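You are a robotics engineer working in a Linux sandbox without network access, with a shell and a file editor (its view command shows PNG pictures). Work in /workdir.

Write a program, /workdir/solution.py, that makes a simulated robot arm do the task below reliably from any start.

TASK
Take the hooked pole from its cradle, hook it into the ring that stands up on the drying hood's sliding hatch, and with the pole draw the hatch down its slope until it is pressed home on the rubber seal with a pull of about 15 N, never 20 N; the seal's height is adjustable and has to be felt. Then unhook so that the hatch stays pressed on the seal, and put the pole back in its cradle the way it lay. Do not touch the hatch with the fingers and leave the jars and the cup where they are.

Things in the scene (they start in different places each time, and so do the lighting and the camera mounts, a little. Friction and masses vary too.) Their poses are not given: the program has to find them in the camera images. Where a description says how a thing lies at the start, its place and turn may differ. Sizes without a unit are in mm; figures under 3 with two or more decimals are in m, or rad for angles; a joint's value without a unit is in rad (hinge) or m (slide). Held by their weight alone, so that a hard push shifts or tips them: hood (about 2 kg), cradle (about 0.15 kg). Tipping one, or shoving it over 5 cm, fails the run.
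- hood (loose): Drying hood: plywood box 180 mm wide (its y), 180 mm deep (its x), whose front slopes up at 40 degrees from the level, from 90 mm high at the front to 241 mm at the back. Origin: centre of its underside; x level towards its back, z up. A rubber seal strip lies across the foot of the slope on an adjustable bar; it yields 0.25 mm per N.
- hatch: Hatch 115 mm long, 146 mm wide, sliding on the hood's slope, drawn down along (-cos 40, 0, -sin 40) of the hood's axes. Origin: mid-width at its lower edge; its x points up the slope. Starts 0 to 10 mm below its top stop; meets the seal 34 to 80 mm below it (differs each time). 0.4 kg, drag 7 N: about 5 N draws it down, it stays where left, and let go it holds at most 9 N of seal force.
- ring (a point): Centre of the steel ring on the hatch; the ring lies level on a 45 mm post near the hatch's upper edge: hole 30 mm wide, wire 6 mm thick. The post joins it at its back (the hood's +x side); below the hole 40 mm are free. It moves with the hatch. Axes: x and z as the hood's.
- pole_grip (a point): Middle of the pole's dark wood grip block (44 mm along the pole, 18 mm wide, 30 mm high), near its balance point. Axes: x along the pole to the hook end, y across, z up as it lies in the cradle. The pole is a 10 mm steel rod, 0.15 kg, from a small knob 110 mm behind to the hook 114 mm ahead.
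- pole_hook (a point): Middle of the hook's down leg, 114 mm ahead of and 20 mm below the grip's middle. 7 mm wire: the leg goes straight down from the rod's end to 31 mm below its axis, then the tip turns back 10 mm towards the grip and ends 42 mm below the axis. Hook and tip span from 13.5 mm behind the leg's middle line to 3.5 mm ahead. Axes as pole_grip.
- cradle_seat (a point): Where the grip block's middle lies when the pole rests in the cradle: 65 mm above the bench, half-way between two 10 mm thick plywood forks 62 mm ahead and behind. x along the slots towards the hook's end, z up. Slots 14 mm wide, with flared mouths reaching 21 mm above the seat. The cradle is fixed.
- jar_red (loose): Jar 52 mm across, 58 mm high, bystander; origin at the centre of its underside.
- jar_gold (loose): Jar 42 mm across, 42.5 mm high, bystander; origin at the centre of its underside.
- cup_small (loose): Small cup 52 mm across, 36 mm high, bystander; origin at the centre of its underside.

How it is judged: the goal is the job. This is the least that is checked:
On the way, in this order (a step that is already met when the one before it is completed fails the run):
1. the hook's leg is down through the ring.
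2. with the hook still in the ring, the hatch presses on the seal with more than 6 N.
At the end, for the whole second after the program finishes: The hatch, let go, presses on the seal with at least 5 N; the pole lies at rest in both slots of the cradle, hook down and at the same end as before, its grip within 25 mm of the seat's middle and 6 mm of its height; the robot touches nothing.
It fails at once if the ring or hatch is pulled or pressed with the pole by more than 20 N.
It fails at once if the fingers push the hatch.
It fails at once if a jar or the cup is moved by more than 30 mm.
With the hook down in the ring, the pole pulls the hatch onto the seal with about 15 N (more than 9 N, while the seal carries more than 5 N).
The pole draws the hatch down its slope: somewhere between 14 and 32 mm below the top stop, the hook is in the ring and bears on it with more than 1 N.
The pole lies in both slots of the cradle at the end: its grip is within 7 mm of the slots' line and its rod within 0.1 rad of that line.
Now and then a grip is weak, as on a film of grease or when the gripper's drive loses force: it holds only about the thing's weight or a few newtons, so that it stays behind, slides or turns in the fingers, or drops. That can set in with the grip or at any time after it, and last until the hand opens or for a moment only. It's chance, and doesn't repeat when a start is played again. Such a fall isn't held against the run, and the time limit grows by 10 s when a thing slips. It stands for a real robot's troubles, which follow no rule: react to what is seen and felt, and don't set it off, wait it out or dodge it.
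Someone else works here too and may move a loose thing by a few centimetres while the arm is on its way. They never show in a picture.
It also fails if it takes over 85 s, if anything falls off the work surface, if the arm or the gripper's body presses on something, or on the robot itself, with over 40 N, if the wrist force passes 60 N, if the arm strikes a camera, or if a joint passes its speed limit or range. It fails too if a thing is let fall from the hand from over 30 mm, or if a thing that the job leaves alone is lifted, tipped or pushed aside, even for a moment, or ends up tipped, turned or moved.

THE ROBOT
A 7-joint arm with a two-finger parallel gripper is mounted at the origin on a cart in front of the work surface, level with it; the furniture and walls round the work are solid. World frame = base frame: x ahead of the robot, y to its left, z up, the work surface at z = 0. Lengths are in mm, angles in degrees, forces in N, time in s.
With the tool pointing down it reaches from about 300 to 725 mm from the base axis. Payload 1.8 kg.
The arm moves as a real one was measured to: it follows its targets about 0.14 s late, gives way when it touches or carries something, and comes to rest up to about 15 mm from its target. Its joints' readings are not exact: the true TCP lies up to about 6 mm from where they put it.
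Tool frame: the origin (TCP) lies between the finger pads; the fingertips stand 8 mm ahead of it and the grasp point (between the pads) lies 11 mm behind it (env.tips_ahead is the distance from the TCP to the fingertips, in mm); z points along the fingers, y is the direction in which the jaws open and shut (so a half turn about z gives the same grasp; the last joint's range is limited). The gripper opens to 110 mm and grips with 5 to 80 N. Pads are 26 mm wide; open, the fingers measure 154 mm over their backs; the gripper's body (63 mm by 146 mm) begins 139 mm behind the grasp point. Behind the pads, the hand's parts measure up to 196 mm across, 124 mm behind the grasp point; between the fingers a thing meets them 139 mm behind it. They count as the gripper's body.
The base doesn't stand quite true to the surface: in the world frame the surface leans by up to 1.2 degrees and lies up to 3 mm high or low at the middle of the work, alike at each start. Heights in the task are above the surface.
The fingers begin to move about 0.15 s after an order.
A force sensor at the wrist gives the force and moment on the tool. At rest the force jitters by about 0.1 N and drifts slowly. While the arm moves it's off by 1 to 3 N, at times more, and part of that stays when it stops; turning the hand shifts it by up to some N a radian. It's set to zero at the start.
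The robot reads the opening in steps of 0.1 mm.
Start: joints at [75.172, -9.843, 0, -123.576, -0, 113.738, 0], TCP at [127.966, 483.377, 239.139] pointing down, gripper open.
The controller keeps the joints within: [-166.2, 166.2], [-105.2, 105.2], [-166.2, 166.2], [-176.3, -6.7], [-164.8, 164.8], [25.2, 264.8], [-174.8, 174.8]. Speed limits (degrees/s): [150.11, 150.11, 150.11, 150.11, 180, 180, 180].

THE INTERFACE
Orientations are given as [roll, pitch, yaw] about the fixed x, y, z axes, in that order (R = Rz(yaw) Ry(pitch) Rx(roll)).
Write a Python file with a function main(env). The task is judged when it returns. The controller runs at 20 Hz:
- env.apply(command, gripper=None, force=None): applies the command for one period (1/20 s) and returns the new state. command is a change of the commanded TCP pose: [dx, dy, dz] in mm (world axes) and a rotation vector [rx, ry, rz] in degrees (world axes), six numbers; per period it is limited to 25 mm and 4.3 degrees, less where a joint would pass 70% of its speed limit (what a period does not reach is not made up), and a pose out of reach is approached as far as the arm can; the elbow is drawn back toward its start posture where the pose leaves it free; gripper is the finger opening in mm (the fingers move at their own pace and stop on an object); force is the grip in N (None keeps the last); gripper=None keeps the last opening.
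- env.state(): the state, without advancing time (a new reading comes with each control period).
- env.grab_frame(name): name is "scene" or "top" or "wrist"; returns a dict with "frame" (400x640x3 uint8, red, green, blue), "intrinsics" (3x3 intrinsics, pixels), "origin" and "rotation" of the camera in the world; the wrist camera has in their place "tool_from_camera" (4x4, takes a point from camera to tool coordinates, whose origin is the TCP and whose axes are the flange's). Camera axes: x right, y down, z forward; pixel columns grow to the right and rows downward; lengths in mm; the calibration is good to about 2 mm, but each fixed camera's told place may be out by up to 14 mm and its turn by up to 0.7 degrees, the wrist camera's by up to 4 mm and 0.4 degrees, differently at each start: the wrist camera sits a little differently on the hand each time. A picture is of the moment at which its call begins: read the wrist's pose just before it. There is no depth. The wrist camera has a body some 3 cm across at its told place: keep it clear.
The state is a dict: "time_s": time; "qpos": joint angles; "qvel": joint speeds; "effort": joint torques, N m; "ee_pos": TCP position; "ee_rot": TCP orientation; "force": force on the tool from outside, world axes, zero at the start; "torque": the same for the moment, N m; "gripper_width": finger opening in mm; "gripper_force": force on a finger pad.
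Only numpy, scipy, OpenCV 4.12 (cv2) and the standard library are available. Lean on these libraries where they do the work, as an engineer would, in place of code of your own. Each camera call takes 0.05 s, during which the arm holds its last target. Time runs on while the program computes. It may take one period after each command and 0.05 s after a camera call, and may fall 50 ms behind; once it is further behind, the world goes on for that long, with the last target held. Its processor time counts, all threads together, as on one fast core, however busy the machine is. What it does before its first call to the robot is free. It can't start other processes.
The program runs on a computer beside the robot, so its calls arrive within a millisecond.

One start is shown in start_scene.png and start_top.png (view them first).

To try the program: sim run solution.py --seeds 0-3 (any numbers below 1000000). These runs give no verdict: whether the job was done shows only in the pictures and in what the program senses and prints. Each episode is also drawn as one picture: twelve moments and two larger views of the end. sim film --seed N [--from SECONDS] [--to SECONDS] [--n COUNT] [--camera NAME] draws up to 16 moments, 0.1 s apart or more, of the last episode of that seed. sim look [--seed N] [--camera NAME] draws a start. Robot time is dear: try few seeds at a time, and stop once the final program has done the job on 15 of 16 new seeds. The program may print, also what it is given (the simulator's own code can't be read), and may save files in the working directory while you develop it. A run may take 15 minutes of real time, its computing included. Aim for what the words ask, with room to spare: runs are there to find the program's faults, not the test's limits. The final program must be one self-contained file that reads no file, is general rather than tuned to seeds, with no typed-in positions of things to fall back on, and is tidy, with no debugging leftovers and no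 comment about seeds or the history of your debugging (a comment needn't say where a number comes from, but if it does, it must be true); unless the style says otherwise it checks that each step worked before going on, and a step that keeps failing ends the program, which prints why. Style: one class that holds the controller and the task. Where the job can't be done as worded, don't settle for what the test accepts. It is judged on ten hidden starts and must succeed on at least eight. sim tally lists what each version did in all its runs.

View /workdir/start_scene.png

View /workdir/start_top.png

```bash
cd /workdir; ls -la; sim --help; nproc; python3 -V
```

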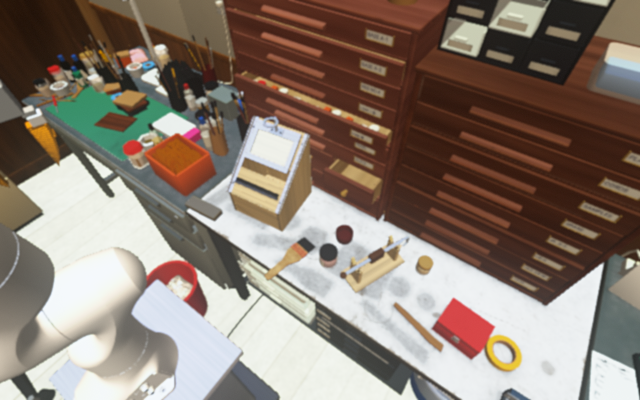

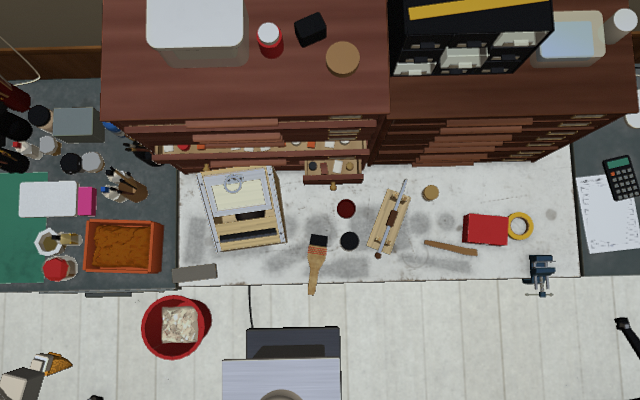

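```text
total 708
drwxr-xr-x  3 agent agent   4096 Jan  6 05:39 .
drwxr-xr-x 23 root  root    4096 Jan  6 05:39 ..
drwxr-xr-x  2 agent agent   4096 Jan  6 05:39 pics
-rw-r--r--  1 agent agent 370273 Jan  1  1970 start_scene.png
-rw-r--r--  1 agent agent 336922 Jan  1  1970 start_top.png
usage: sim [-h] {run,look,film,tally} ...

positional arguments:
  {run,look,film,tally}

options:
  -h, --help            show this help message and exit
4
Python 3.13.15
```

```bash
cd /workdir; for c in run look film tally; do sim $c --help; done; ls pics; python3 -c "import scipy,numpy,cv2;print(scipy.__version__,numpy.__version__,cv2.__version__)"; python3 -c "import matplotlib"; for s in 1 2 3 4 5 6; do sim look --seed $s --camera top; done; sim look --seed 1 --camera wrist
```

```text
usage: sim run [-h] [--seeds SEEDS] [--film] program

positional arguments:
  program

options:
  -h, --help     show this help message and exit
  --seeds SEEDS
  --film
usage: sim look [-h] [--seed SEED] [--camera CAMERA]

options:
  -h, --help       show this help message and exit
  --seed SEED
  --camera CAMERA
usage: sim film [-h] [--seed SEED] [--from START] [--to STOP] [--n N]
                [--camera CAMERA]

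options:
  -h, --help       show this help message and exit
  --seed SEED
  --from START
  --to STOP
  --n N
  --camera CAMERA
usage: sim tally [-h] [program]

positional arguments:
  program

options:
  -h, --help  show this help message and exit
1.16.1 2.3.5 4.12.0
picture: /workdir/pics/look_1.png
picture: /workdir/pics/look_2.png
picture: /workdir/pics/look_3.png
picture: /workdir/pics/look_4.png
picture: /workdir/pics/look_5.png
picture: /workdir/pics/look_6.png
picture: /workdir/pics/look_7.png
Traceback (most recent call last):
  File "<string>", line 1, in <module>
    import matplotlib
ModuleNotFoundError: No module named 'matplotlib'
```

```bash
cd /workdir; python3 -c "
import cv2,numpy as np
ims=[cv2.imread(f'pics/look_{i}.png') for i in range(1,8)]
print([i.shape for i in ims])
c=[cv2.resize(i[130:310,150:510],None,fx=2.5,fy=2.5,interpolation=cv2.INTER_CUBIC) for i in ims[:6]]
cv2.imwrite('m.png',np.vstack([np.hstack(c[i:i+2]) for i in (0,2,4)]))"
```

View /workdir/m.png

View /workdir/pics/look_7.png

```text
[(400, 640, 3), (400, 640, 3), (400, 640, 3), (400, 640, 3), (400, 640, 3), (400, 640, 3), (400, 640, 3)]
```

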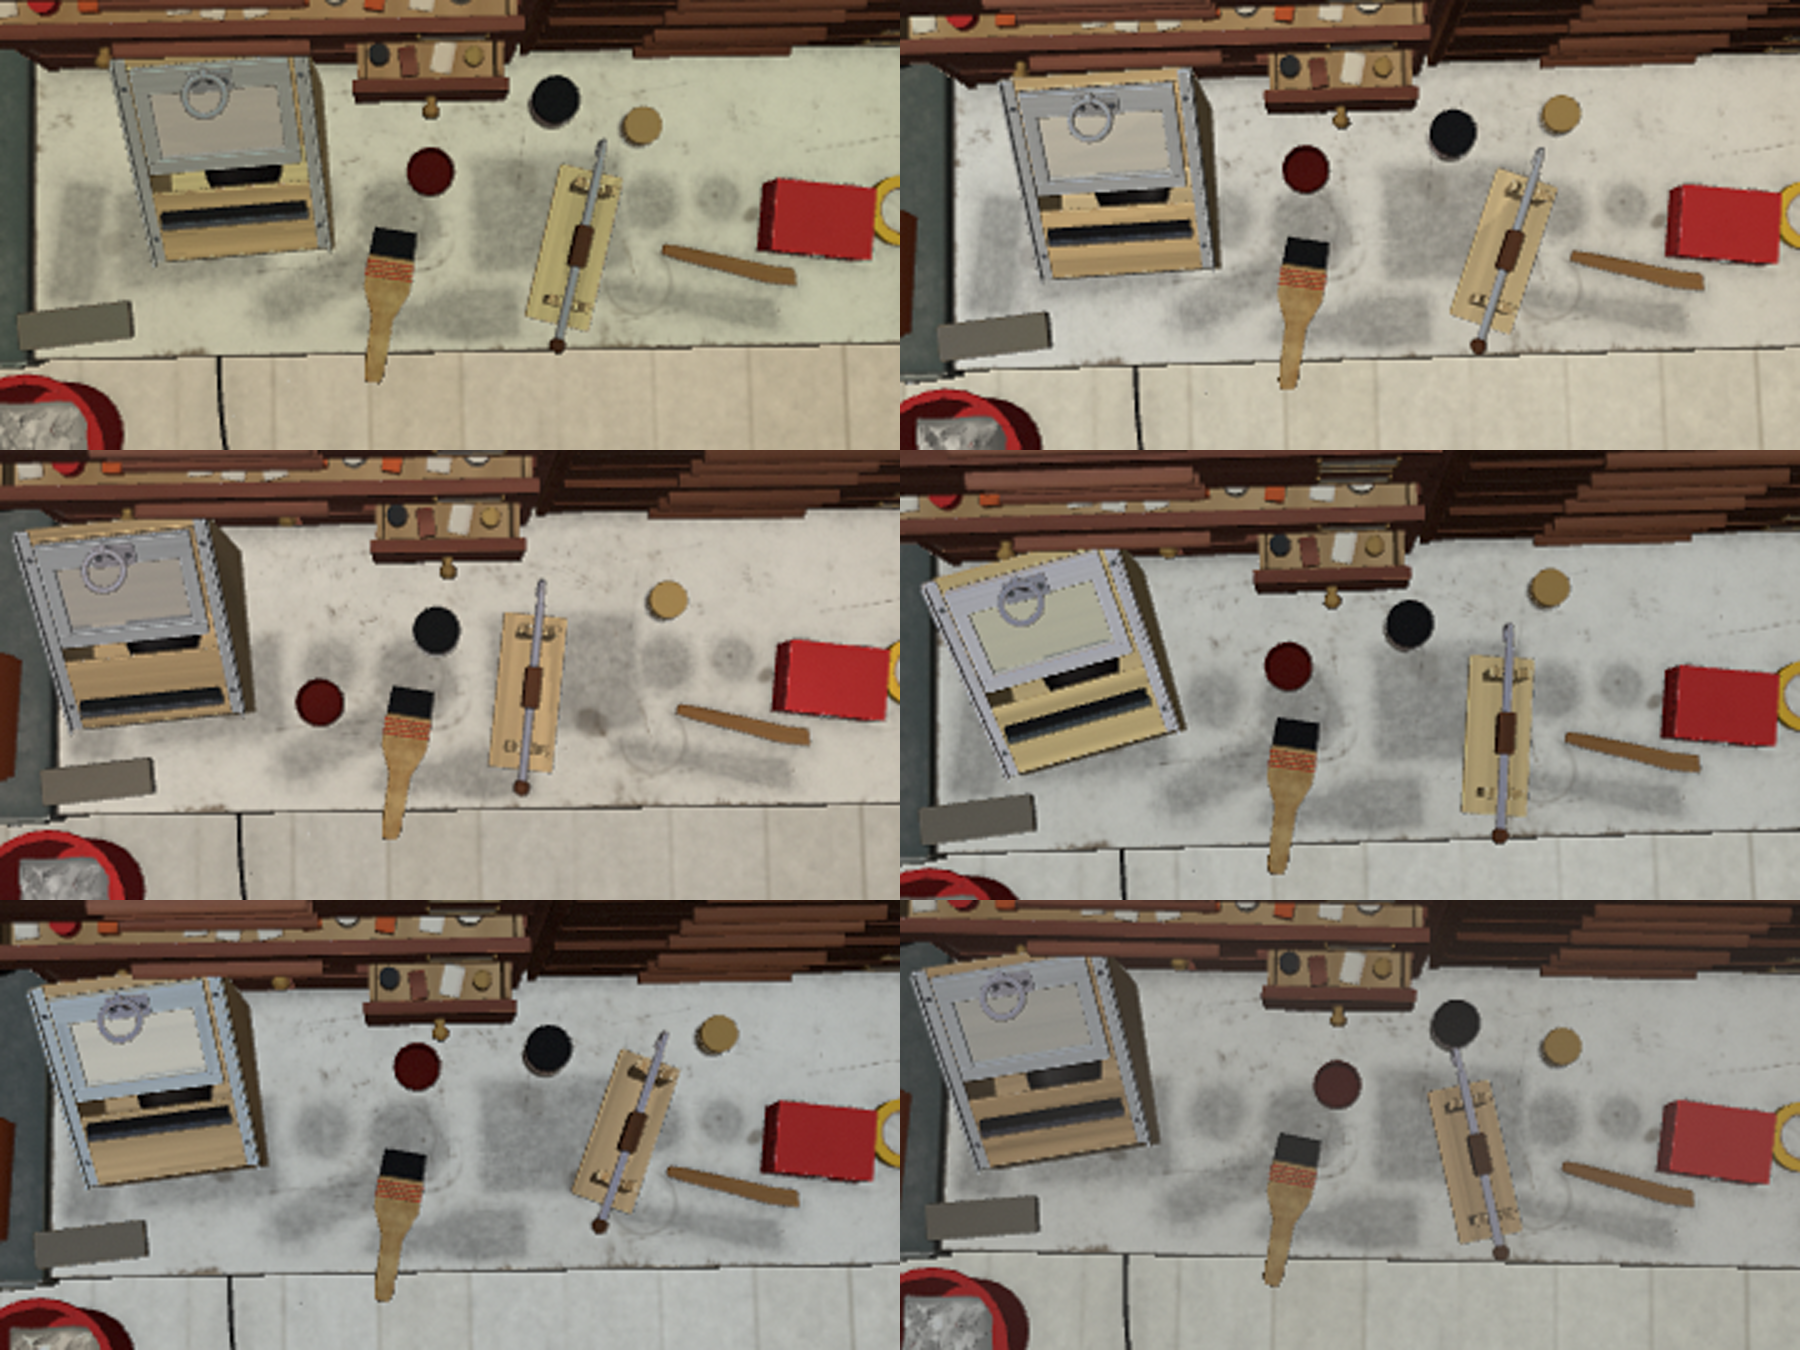

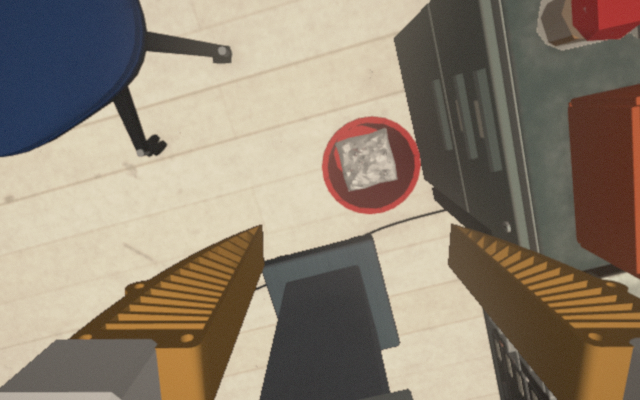

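```bash
cd /workdir; mkdir -p d; cat > p0.py <<'E'
import numpy as np, pickle
def main(env):
    np.set_printoptions(precision=3,suppress=True)
    print(env.state(), env.tips_ahead, [a for a in dir(env) if not a.startswith('_')])
    for n in ('scene','top','wrist'):
        f=env.grab_frame(n)
        print(n,{k:v for k,v in f.items() if k!='frame'})
E
sim run p0.py --seeds 1
```

```text
seed 1: ran (1.45 s)
  peaks (forces smoothed over 0.04 s; joint_speed as a share of its limit): {'wrist_N': 0.04, 'joint_speed': 0.0}
  printed:
    {'time_s': 0.0, 'qpos': array([  75.172,   -9.803,   -0.083, -123.544,    0.   ,  113.742,
             -0.   ]), 'qvel': array([-0.148, -0.019,  0.179,  0.139,  0.101,  0.155,  0.077]), 'effort': array([  0.396, -27.373,   0.435,  25.117,   0.781,   2.644,  -0.015]), 'ee_pos': array([128.681, 483.387, 239.056]), 'ee_rot': array([-179.986,   -0.002,   75.091]), 'force': array([0., 0., 0.]), 'torque': array([ 0.003, -0.007,  0.002]), 'gripper_force': 0.0, 'gripper_width': 110.448} 8.0 ['Unreachable', 'apply', 'grab_frame', 'state', 'tips_ahead']
    scene {'intrinsics': array([[334.156,   0.   , 320.282],
           [  0.   , 334.156, 195.36 ],
           [  0.   ,   0.   ,   1.   ]]), 'origin': array([  89.912, -448.951,  805.459]), 'rotation': array([-137.858,    0.366,  -55.571])}
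    top {'intrinsics': array([[546.869,   0.   , 318.306],
           [  0.   , 546.869, 202.303],
           [  0.   ,   0.   ,   1.   ]]), 'origin': array([ 387.223, -136.536, 1478.847]), 'rotation': array([-174.76 ,    0.56 ,  -91.084])}
    wrist {'intrinsics': array([[391.044,   0.   , 322.111],
           [  0.   , 391.044, 201.926],
           [  0.   ,   0.   ,   1.   ]]), 'tool_from_camera': array([[  -0.   ,   -0.973,   -0.231,   75.993],
           [   1.   ,   -0.   ,   -0.001,  -21.962],
           [   0.001,   -0.231,    0.973, -213.296],
           [   0.   ,    0.   ,    0.   ,    1.   ]])}
1 run
```

```bash
cd /workdir; sim look --seed 1 --camera scene; python3 -c "
import cv2,numpy as np
a=cv2.imread('pics/look_8.png');b=cv2.imread('pics/look_1.png')
a=cv2.resize(a[50:310,200:450],None,fx=4,fy=4,interpolation=cv2.INTER_CUBIC)
b=cv2.resize(b[50:310,150:430],None,fx=4,fy=4,interpolation=cv2.INTER_CUBIC)
cv2.imwrite('m.png',np.hstack([a,b]))"
```

View /workdir/m.png

```text
picture: /workdir/pics/look_8.png
```

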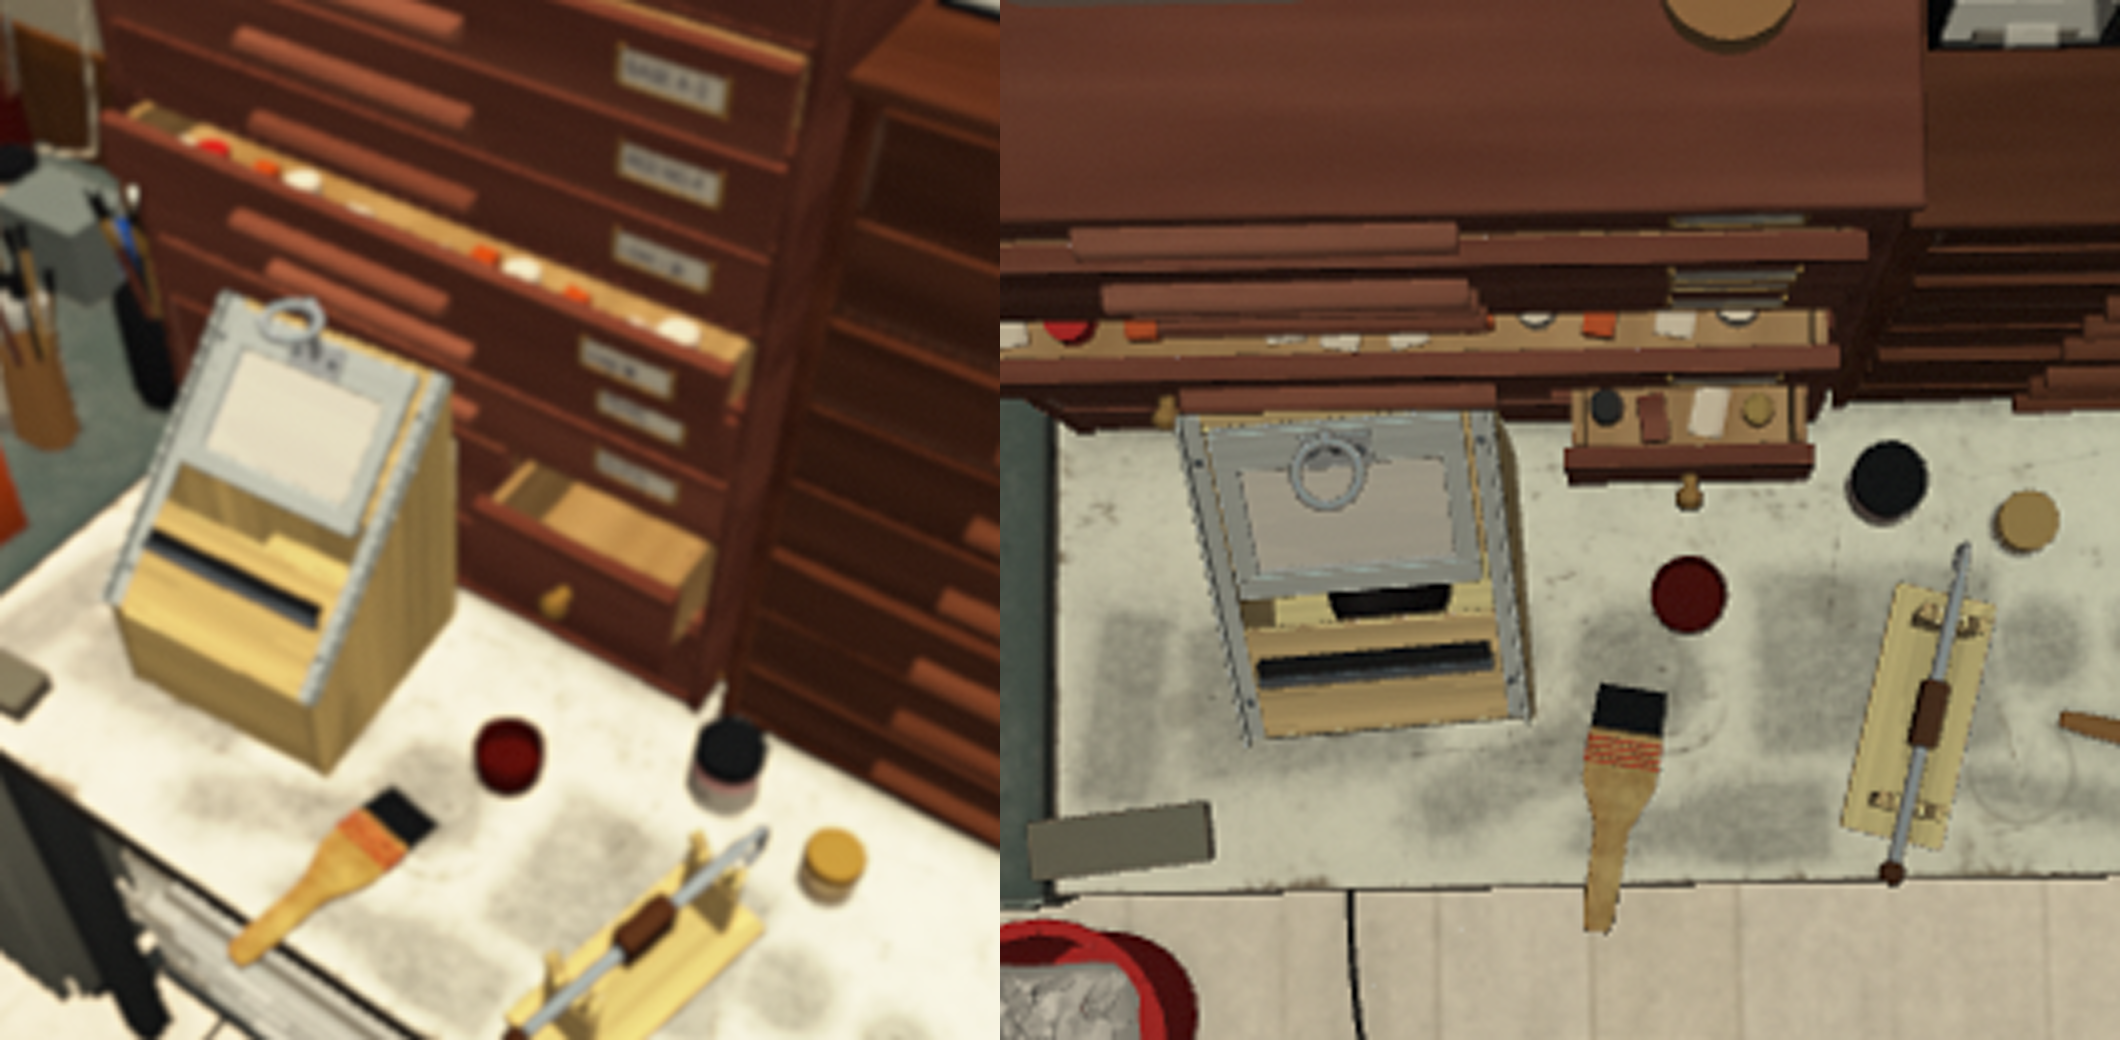

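```bash
cd /workdir; cat > tri.py <<'E'
import numpy as np
from scipy.spatial.transform import Rotation as R
np.set_printoptions(precision=1,suppress=True)
S=(334.156,320.282,195.36,np.array([89.912,-448.951,805.459]),R.from_euler('xyz',[-137.858,0.366,-55.571],degrees=True).as_matrix())
T=(546.869,318.306,202.303,np.array([387.223,-136.536,1478.847]),R.from_euler('xyz',[-174.76,0.56,-91.084],degrees=True).as_matrix())
def ray(c,u,v):
    d=c[4]@[(u-c[1])/c[0],(v-c[2])/c[0],1];return c[3],d/np.linalg.norm(d)
def tri(n,a,b):
    rs=[ray(S,200+a[0]/4-.5,50+a[1]/4-.5),ray(T,150+(b[0]-1000)/4-.5,50+b[1]/4-.5)]
    A=sum(np.eye(3)-np.outer(d,d) for o,d in rs);B=sum((np.eye(3)-np.outer(d,d))@o for o,d in rs)
    print(n,np.linalg.solve(A,B))
tri('ring',(292,318),(1327,473));tri('grip',(643,925),(1930,712));tri('hookend',(762,832),(1963,548))
tri('long drawer corner',(735,385),(1838,368));tri('small drawer corner',(672,610),(1812,468));tri('small knob',(555,600),(1689,495))
tri('handle end',(445,305),(1495,405));tri('top drawer',(800,75),(1867,255));tri('hood fr',(310,700),(1525,718));tri('hood br',(445,378),(1492,412));tri('hood fl',(112,600),(1250,742))
E
python3 tri.py
```

```text
ring [584.5  54.8 289.9]
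grip [ 454.2 -296.9   71.3]
hookend [ 561.  -324.    58.2]
long drawer corner [ 626.3 -227.6  337.2]
small drawer corner [ 599.5 -221.7  172.7]
small knob [ 588.7 -145.2  143.2]
handle end [614.6 -42.5 321.3]
top drawer [ 642.1 -228.9  507.4]
hood fr [457.  -37.9  97.3]
hood br [622.8 -34.7 256.3]
hood fl [446.9 136.8  95.2]
```

```bash
cd /workdir; cat > p1.py <<'E'
import numpy as np, pickle
from scipy.spatial.transform import Rotation as R
np.set_printoptions(precision=2,suppress=True,linewidth=200)
def ori(yaw,tilt=0): return R.from_euler('ZYX',[yaw,-tilt,180],degrees=True)
class A:
    def __init__(s,env):
        s.env=env; s.st=env.state(); s.p=s.st['ee_pos'].copy(); s.r=s.rot(); s.log=[]; s.fr=[]
    def rot(s): return R.from_euler('xyz',s.st['ee_rot'],degrees=True)
    def step(s,p,r,**k):
        s.st=s.env.apply(np.r_[p-s.p,(r*s.r.inv()).as_rotvec(degrees=True)],**k); s.p=np.array(p,float); s.r=r
        s.log.append((dict(s.st),s.p.copy(),r.as_rotvec()))
    def move(s,p,r,v=250,w=50,fix=2,tag=''):
        p=np.array(p,float);p0=s.p.copy();r0=s.r;d=(r*r0.inv()).as_rotvec()
        n=int(max(np.linalg.norm(p-p0)/v,np.degrees(np.linalg.norm(d))/w,.25)*1.5*20)
        for i in range(1,n+1):
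            t=i/n;t=t*t*(3-2*t); s.step(p0+(p-p0)*t,R.from_rotvec(d*t)*r0)
        for j in range(fix+1):
            s.wait(8)
            e=p-s.st['ee_pos'];er=(r*s.rot().inv())
            print(tag,round(s.st['time_s'],2),e,er.as_rotvec(degrees=True),s.st['force'],s.st['torque'])
            if j<fix: s.step(s.p+e,er*s.r)
    def wait(s,n,**k):
        for i in range(n): s.step(s.p,s.r,**k)
    def snap(s,tag,n='wrist'):
        st=s.env.state();f=s.env.grab_frame(n);s.fr.append((tag,st,f))
def main(env):
    a=A(env)
    a.snap('s','top');a.snap('s')
    ring=np.array([584.5,54.8,286]);r=ori(3,40)
    a.move([330,250,330],ori(30,20),fix=0)
    a.move(ring-r.apply([114,0,70]),r,tag='ring');a.snap('ring');a.snap('ring','top')
    a.move(ring-r.apply([114,0,35]),r,tag='ring2',fix=1);a.snap('ring2')
    g=np.array([454.2,-296.9,65]);r=ori(-13)
    a.move([400,-150,280],ori(-5,10),fix=0)
    a.move(g+[0,0,90],r,tag='over');a.snap('over')
    a.wait(12,gripper=50);a.snap('over50')
    a.move(g+[0,0,35],r,tag='over2');a.snap('over2')
    a.wait(20,gripper=0,force=20);a.snap('shut');print(a.st)
    pickle.dump((a.log,a.fr),open('d/p1.pkl','wb'))
E
sim run p1.py --seeds 1; python3 -c "
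import pickle,cv2,numpy as np
l,fr=pickle.load(open('d/p1.pkl','rb'))
ims=[f['frame'][...,::-1] for t,s,f in fr[1:]]
ims+=[ims[0]*0]*(9-len(ims))
cv2.imwrite('m.png',np.vstack([np.hstack(ims[i:i+3]) for i in (0,3,6)]))"
```

View /workdir/m.png

```text
seed 1: ran (15.4 s)
  peaks (forces smoothed over 0.04 s; joint_speed as a share of its limit): {'wrist_N': 2.02, 'joint_speed': 0.36}
  printed:
     2.4 [-0.05 -3.4   2.94] [ 0.6  -1.26 -1.11] [-0.46  0.14  0.11] [-0.34  0.64  0.01]
    ring 4.25 [ 4.79 -3.02  0.25] [-0.09 -0.63 -0.9 ] [-0.71  0.13 -0.55] [-0.03  1.46  0.01]
    ring 4.7 [ 0.41 -1.54  0.54] [-0.43 -0.08 -0.24] [-0.66 -0.15 -0.44] [-0.04  1.47  0.02]
    ring 5.15 [ 0.15 -0.25  0.23] [-0.04  0.03 -0.01] [-0.57  0.16  0.09] [-0.02  1.47  0.  ]
    ring2 6.0 [ 7.93 -5.58  7.  ] [-0.25 -0.91 -1.  ] [-1.37 -0.08  0.1 ] [-0.03  1.44  0.02]
    ring2 6.45 [ 0.23  1.93 -4.11] [-0.25  0.37  0.03] [-0.78  0.16 -0.42] [-0.01  1.49  0.  ]
     8.15 [ 1.36 -3.43  4.41] [0.05 0.45 0.14] [-0.15  0.14  0.23] [0.12 0.37 0.02]
    over 9.75 [ 3.53 -1.27  4.84] [ 0.8  -0.6   0.12] [-0.47  0.34  0.63] [ 0.08 -0.07  0.  ]
    over 10.2 [-0.96  1.73 -1.11] [0.25 0.35 0.19] [-0.28  0.1   0.33] [ 0.06 -0.02  0.  ]
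    over 10.65 [-0.09 -1.47 -0.26] [-0.05  0.04 -0.04] [-0.33  0.36  0.17] [ 0.07 -0.03  0.01]
    over2 12.1 [ 2.44 -1.76  6.41] [ 0.23 -1.02 -0.27] [-0.11  0.38 -0.23] [ 0.06 -0.08 -0.  ]
    over2 12.55 [0.14 2.59 1.25] [ 0.35 -0.13  0.29] [-0.46  0.33  0.63] [ 0.08 -0.04  0.  ]
    over2 13.0 [-1.8   0.16  0.59] [0.12 0.11 0.21] [-0.49 -0.02  0.06] [ 0.07 -0.04 -0.  ]
    {'time_s': 14.05, 'qpos': array([ -27.6 ,    6.3 ,   -5.55, -126.24,    1.08,  132.65,  -20.62]), 'qvel': array([-1.56,  0.21,  1.63, -0.01, -0.01, -0.01,  0.08]), 'effort': array([ -2.22, -37.32,  -0.33,  24.05,   1.25,   2.84,  -0.38]), 'ee_pos': array([ 456.36, -296.45,   99.34]), 'ee_rot': array([-179.87,   -0.2 ,  -13.23]), 'force': array([-0.39,  0.29, -0.05]), 'torque': array([ 0.06, -0.01, -0.01]), 'gripper_force': 0.0, 'gripper_width': 0.416}
seed 1 drawn, picture: /workdir/pics/film_2_1.png
1 run
```

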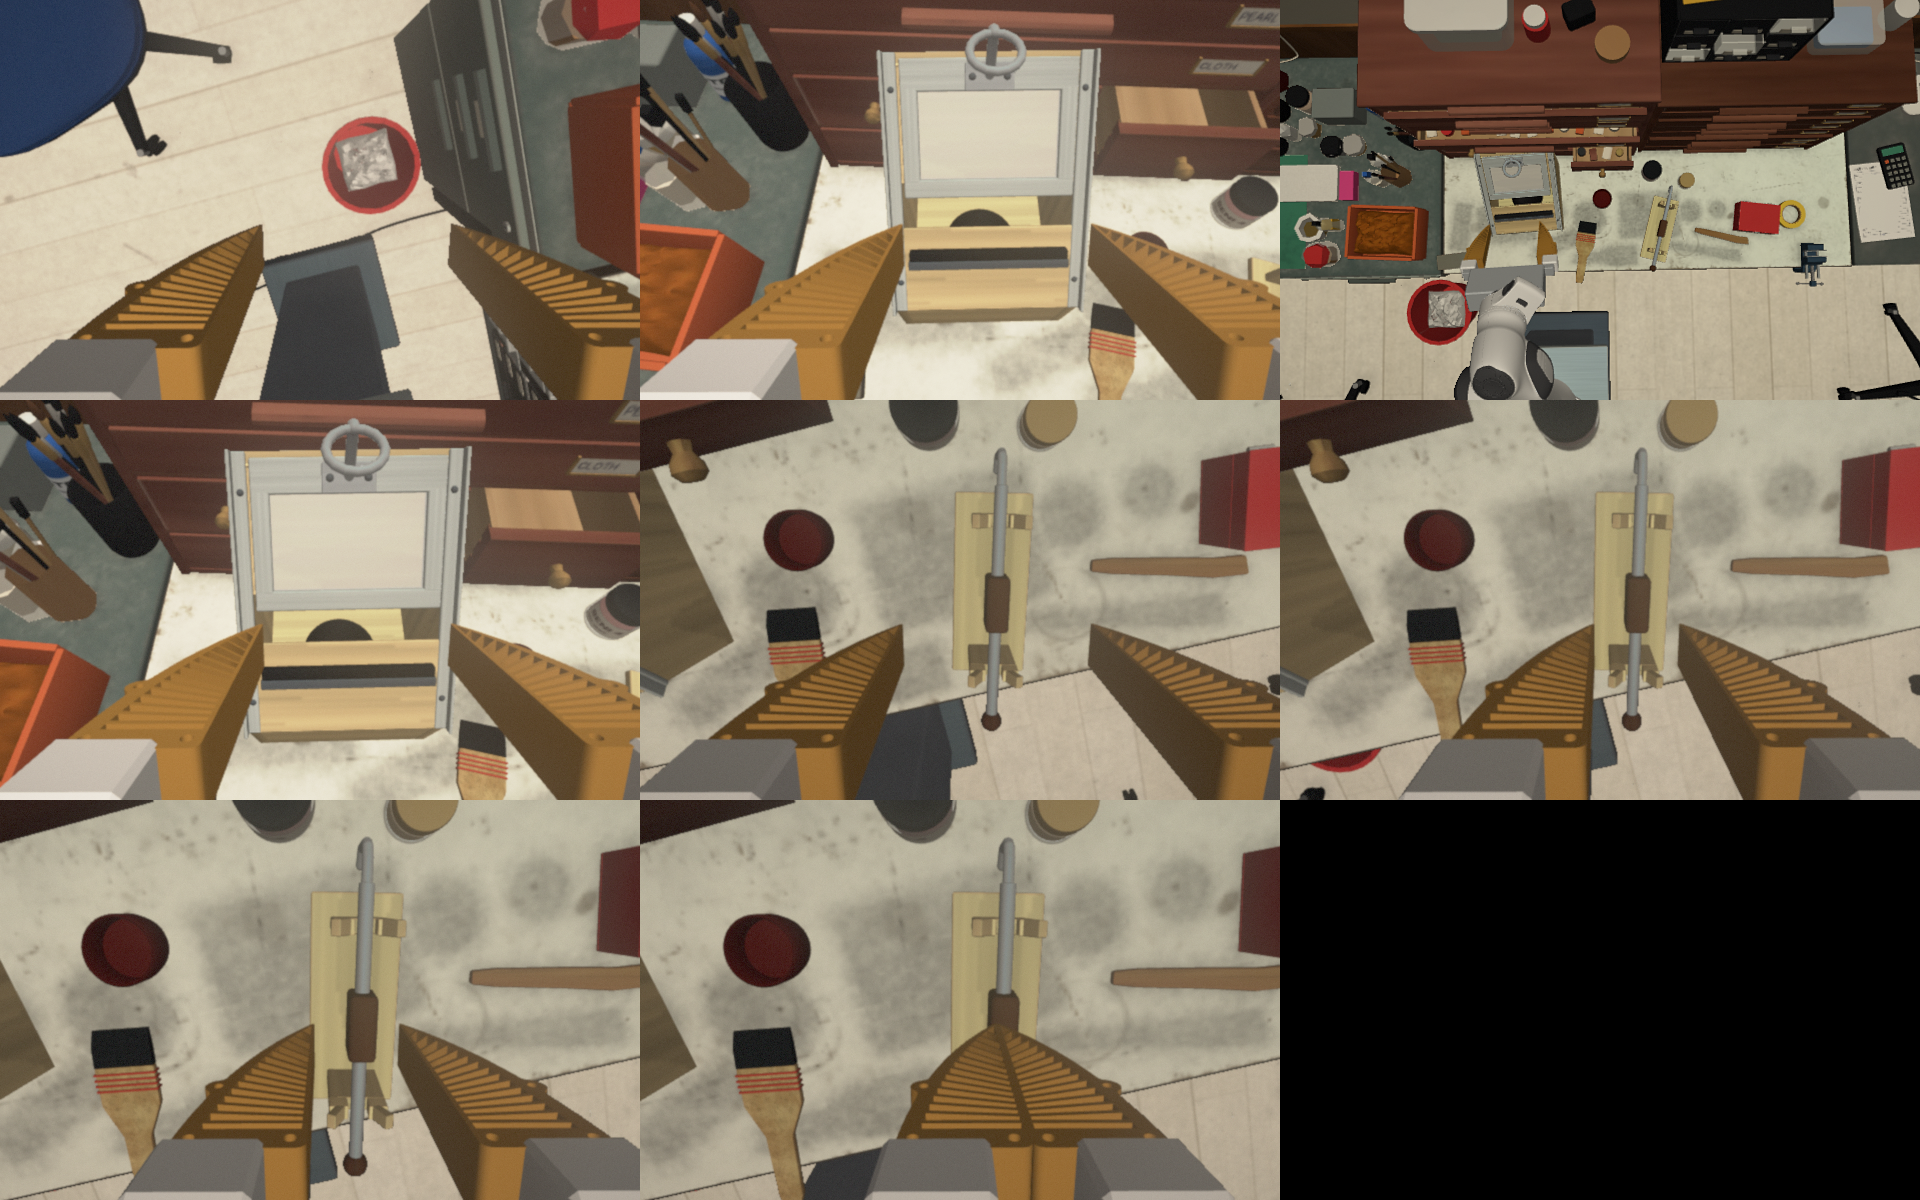

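```bash
cd /workdir; python3 -c "
import pickle,cv2,numpy as np
np.set_printoptions(precision=2,suppress=True,linewidth=200)
l,fr=pickle.load(open('d/p1.pkl','rb'))
F={t:f['frame'][...,::-1] for t,s,f in fr if 'tool_from_camera' in f}
z=lambda i:cv2.resize(i,None,fx=3,fy=3,interpolation=cv2.INTER_CUBIC)
cv2.imwrite('m.png',np.hstack([z(F['ring2'][:,210:490]),z(F['over2'][:,280:440]),z(F['shut'][:,280:440])]))
for s,p,r in l[190:275]: print(round(s['time_s'],2),p,s['ee_pos']-p,s['force'],s['gripper_width'])
"
```

View /workdir/m.png

View /workdir/pics/film_2_1.png

```text
9.8 [ 457.73 -298.17  159.84] [-6.68  2.5  -9.4 ] [-0.96  0.07  0.48] 110.448
9.85 [ 457.73 -298.17  159.84] [-5.58  2.88 -8.74] [-0.68  0.42 -0.01] 110.448
9.9 [ 457.73 -298.17  159.84] [-4.34  2.75 -7.57] [-0.78  0.24 -0.29] 110.448
9.95 [ 457.73 -298.17  159.84] [-3.5  2.  -6.3] [-0.62  0.12 -0.39] 110.448
10.0 [ 457.73 -298.17  159.84] [-3.02  1.07 -5.2 ] [-0.14  0.35 -0.12] 110.448
10.05 [ 457.73 -298.17  159.84] [-2.77  0.28 -4.4 ] [0.2  0.31 0.79] 110.448
10.1 [ 457.73 -298.17  159.84] [-2.66 -0.24 -3.93] [-0.09  0.09  0.08] 110.448
10.15 [ 457.73 -298.17  159.84] [-2.61 -0.47 -3.73] [-0.38  0.03  0.38] 110.448
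10.2 [ 457.73 -298.17  159.84] [-2.58 -0.46 -3.73] [-0.28  0.1   0.33] 110.448
10.25 [ 456.78 -296.44  158.73] [-1.62 -1.97 -2.67] [-0.23 -0.07  0.34] 110.448
10.3 [ 456.78 -296.44  158.73] [-1.95 -1.35 -2.86] [ 0.37 -0.4   0.15] 110.448
10.35 [ 456.78 -296.44  158.73] [-2.37 -0.57 -3.09] [-0.35 -0.12  0.25] 110.448
10.4 [ 456.78 -296.44  158.73] [-2.56  0.08 -3.25] [-0.24  0.25 -0.19] 110.448
10.45 [ 456.78 -296.44  158.73] [-2.58  0.52 -3.34] [-0.36  0.38  0.47] 110.448
10.5 [ 456.78 -296.44  158.73] [-2.55  0.8  -3.4 ] [-0.16  0.33  0.11] 110.448
10.55 [ 456.78 -296.44  158.73] [-2.5   0.95 -3.43] [-0.25  0.29  0.02] 110.448
10.6 [ 456.78 -296.44  158.73] [-2.47  1.01 -3.45] [-0.14  0.29  0.07] 110.448
10.65 [ 456.78 -296.44  158.73] [-2.48  1.01 -3.47] [-0.33  0.36  0.17] 110.448
10.75 [ 456.78 -296.44  158.73] [-2.54  0.94 -3.51] [-0.24  0.39  0.01] 110.448
10.8 [ 456.78 -296.44  158.73] [-2.57  0.9  -3.52] [-0.5   0.29  0.03] 110.448
10.85 [ 456.78 -296.44  158.73] [-2.59  0.88 -3.54] [-0.44  0.38  0.13] 110.448
10.9 [ 456.78 -296.44  158.73] [-2.59  0.89 -3.56] [-0.2   0.27  0.27] 101.39999999999999
10.95 [ 456.78 -296.44  158.73] [-2.57  0.93 -3.57] [-0.21  0.4   0.17] 84.55199999999999
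11.0 [ 456.78 -296.44  158.73] [-2.55  0.97 -3.59] [-0.27  0.03  0.02] 65.416
11.05 [ 456.78 -296.44  158.73] [-2.54  1.   -3.61] [-0.34  0.37  0.08] 55.327999999999996
11.1 [ 456.78 -296.44  158.73] [-2.51  1.05 -3.62] [-0.26  0.25  0.13] 51.896
11.15 [ 456.78 -296.44  158.73] [-2.5   1.08 -3.64] [-0.21  0.29 -0.24] 50.647999999999996
11.2 [ 456.78 -296.44  158.73] [-2.48  1.12 -3.66] [-0.19  0.26  0.06] 50.232
11.25 [ 456.78 -296.44  158.73] [-2.47  1.15 -3.67] [-0.22  0.26  0.08] 50.128
11.3 [ 456.78 -296.44  158.73] [-2.46  1.17 -3.68] [-0.38  0.25 -0.11] 50.024
11.4 [ 456.63 -296.47  155.48] [-2.31  1.22 -0.45] [-0.19  0.18  0.07] 50.024
11.45 [ 456.27 -296.53  147.09] [-1.95  1.31  7.86] [-0.19  0.02  0.34] 50.024
11.5 [ 455.76 -296.62  135.61] [-1.6   1.52 18.68] [-0.59  0.01  0.95] 50.024
11.55 [ 455.21 -296.72  123.12] [-0.92  1.51 28.95] [-0.81 -0.31  2.8 ] 50.024
11.6 [ 454.71 -296.81  111.64] [ 0.23  1.09 35.7 ] [-1.9   0.26  1.97] 50.024
11.65 [ 454.34 -296.87  103.25] [ 1.2   0.63 36.6 ] [-0.81 -1.26  1.95] 50.024
11.7 [ 454.2 -296.9  100. ] [ 1.36  0.43 30.19] [-1.2   0.02 -0.9 ] 50.024
11.75 [ 454.2 -296.9  100. ] [ 0.61  0.66 19.75] [-0.34 -0.82  0.07] 50.024
11.8 [ 454.2 -296.9  100. ] [-0.65  1.22 10.13] [-0.02  1.33 -1.12] 50.024
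11.85 [ 454.2 -296.9  100. ] [-1.84  1.77  2.51] [-1.7   0.39 -0.21] 50.024
11.9 [ 454.2 -296.9  100. ] [-2.58  2.07 -2.64] [-0.9   0.97 -0.27] 50.024
11.95 [ 454.2 -296.9  100. ] [-2.8   2.12 -5.48] [ 0.02 -0.12 -0.67] 50.024
12.0 [ 454.2 -296.9  100. ] [-2.79  2.1  -6.49] [ 0.07 -0.33 -1.13] 50.024
12.05 [ 454.2 -296.9  100. ] [-2.66  2.01 -6.46] [-0.29  0.12  0.51] 50.024
12.1 [ 454.2 -296.9  100. ] [-2.44  1.76 -6.41] [-0.11  0.38 -0.23] 50.024
12.15 [ 456.64 -298.66  106.41] [ -4.72   3.27 -12.77] [-0.51  0.55 -0.3 ] 50.024
12.2 [ 456.64 -298.66  106.41] [ -4.13   2.71 -12.44] [-0.5   0.92  0.1 ] 50.024
12.25 [ 456.64 -298.66  106.41] [ -3.49   1.85 -11.65] [-0.58  0.73  0.04] 50.024
12.3 [ 456.64 -298.66  106.41] [ -3.16   0.94 -10.67] [-0.11  0.19  0.53] 50.024
12.35 [ 456.64 -298.66  106.41] [-3.03  0.15 -9.72] [-0.08 -0.12 -0.22] 50.024
12.4 [ 456.64 -298.66  106.41] [-2.95 -0.41 -8.91] [-0.44 -0.29  0.51] 50.024
12.45 [ 456.64 -298.66  106.41] [-2.84 -0.74 -8.28] [-0.58  0.12  0.53] 50.024
12.5 [ 456.64 -298.66  106.41] [-2.71 -0.86 -7.87] [-0.85  0.37  0.64] 50.024
12.55 [ 456.64 -298.66  106.41] [-2.57 -0.83 -7.66] [-0.46  0.33  0.63] 50.024
12.6 [ 456.77 -296.07  107.66] [-2.58 -3.26 -8.84] [-0.76  0.39  0.46] 50.024
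12.65 [ 456.77 -296.07  107.66] [-2.23 -2.78 -8.8 ] [-0.57  0.43  0.62] 50.024
12.7 [ 456.77 -296.07  107.66] [-1.81 -2.2  -8.72] [-0.86  0.27  0.92] 50.024
12.75 [ 456.77 -296.07  107.66] [-1.44 -1.73 -8.61] [-1.04 -0.11  0.48] 50.024
12.8 [ 456.77 -296.07  107.66] [-1.16 -1.39 -8.49] [-0.61  0.24  0.04] 50.024
12.85 [ 456.77 -296.07  107.66] [-0.97 -1.18 -8.39] [-0.41  0.42  0.14] 50.024
12.9 [ 456.77 -296.07  107.66] [-0.85 -1.06 -8.31] [-0.14  0.44  0.09] 50.024
12.95 [ 456.77 -296.07  107.66] [-0.79 -1.   -8.26] [-0.58  0.4   0.32] 50.024
13.0 [ 456.77 -296.07  107.66] [-0.77 -0.98 -8.25] [-0.49 -0.02  0.06] 50.024
13.1 [ 456.77 -296.07  107.66] [-0.79 -1.02 -8.24] [-0.54  0.17  0.  ] 50.024
13.15 [ 456.77 -296.07  107.66] [-0.81 -1.04 -8.25] [-0.68  0.12  0.03] 50.024
13.2 [ 456.77 -296.07  107.66] [-0.81 -1.04 -8.26] [-0.65 -0.04  0.04] 50.024
13.25 [ 456.77 -296.07  107.66] [-0.8  -1.01 -8.28] [-0.45  0.24  0.  ] 40.872
13.3 [ 456.77 -296.07  107.66] [-0.79 -0.97 -8.29] [-0.55  0.37  0.13] 24.024
13.35 [ 456.77 -296.07  107.66] [-0.75 -0.92 -8.3 ] [-0.37  0.26  0.04] 8.735999999999999
13.4 [ 456.77 -296.07  107.66] [-0.73 -0.87 -8.32] [-0.52  0.05  0.15] 3.016
13.45 [ 456.77 -296.07  107.66] [-0.7  -0.81 -8.32] [-0.51 -0.12  0.1 ] 1.0399999999999998
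13.5 [ 456.77 -296.07  107.66] [-0.67 -0.76 -8.33] [-0.62  0.2   0.13] 0.416
13.55 [ 456.77 -296.07  107.66] [-0.64 -0.72 -8.33] [-0.42  0.24  0.12] 0.416
13.6 [ 456.77 -296.07  107.66] [-0.61 -0.67 -8.33] [-0.46  0.1   0.13] 0.416
13.65 [ 456.77 -296.07  107.66] [-0.59 -0.63 -8.34] [-0.3   0.22  0.03] 0.416
13.7 [ 456.77 -296.07  107.66] [-0.56 -0.61 -8.32] [-0.54  0.18 -0.17] 0.416
13.75 [ 456.77 -296.07  107.66] [-0.54 -0.57 -8.33] [-0.4   0.19  0.12] 0.416
13.8 [ 456.77 -296.07  107.66] [-0.52 -0.54 -8.32] [-0.39  0.21 -0.05] 0.416
13.85 [ 456.77 -296.07  107.66] [-0.5  -0.51 -8.32] [-0.42  0.35 -0.24] 0.416
13.9 [ 456.77 -296.07  107.66] [-0.47 -0.47 -8.32] [-0.43  0.38 -0.1 ] 0.416
13.95 [ 456.77 -296.07  107.66] [-0.45 -0.44 -8.31] [-0.59  0.3  -0.09] 0.416
14.0 [ 456.77 -296.07  107.66] [-0.43 -0.41 -8.32] [-0.39  0.27 -0.09] 0.416
14.05 [ 456.77 -296.07  107.66] [-0.41 -0.37 -8.32] [-0.39  0.29 -0.05] 0.416
```

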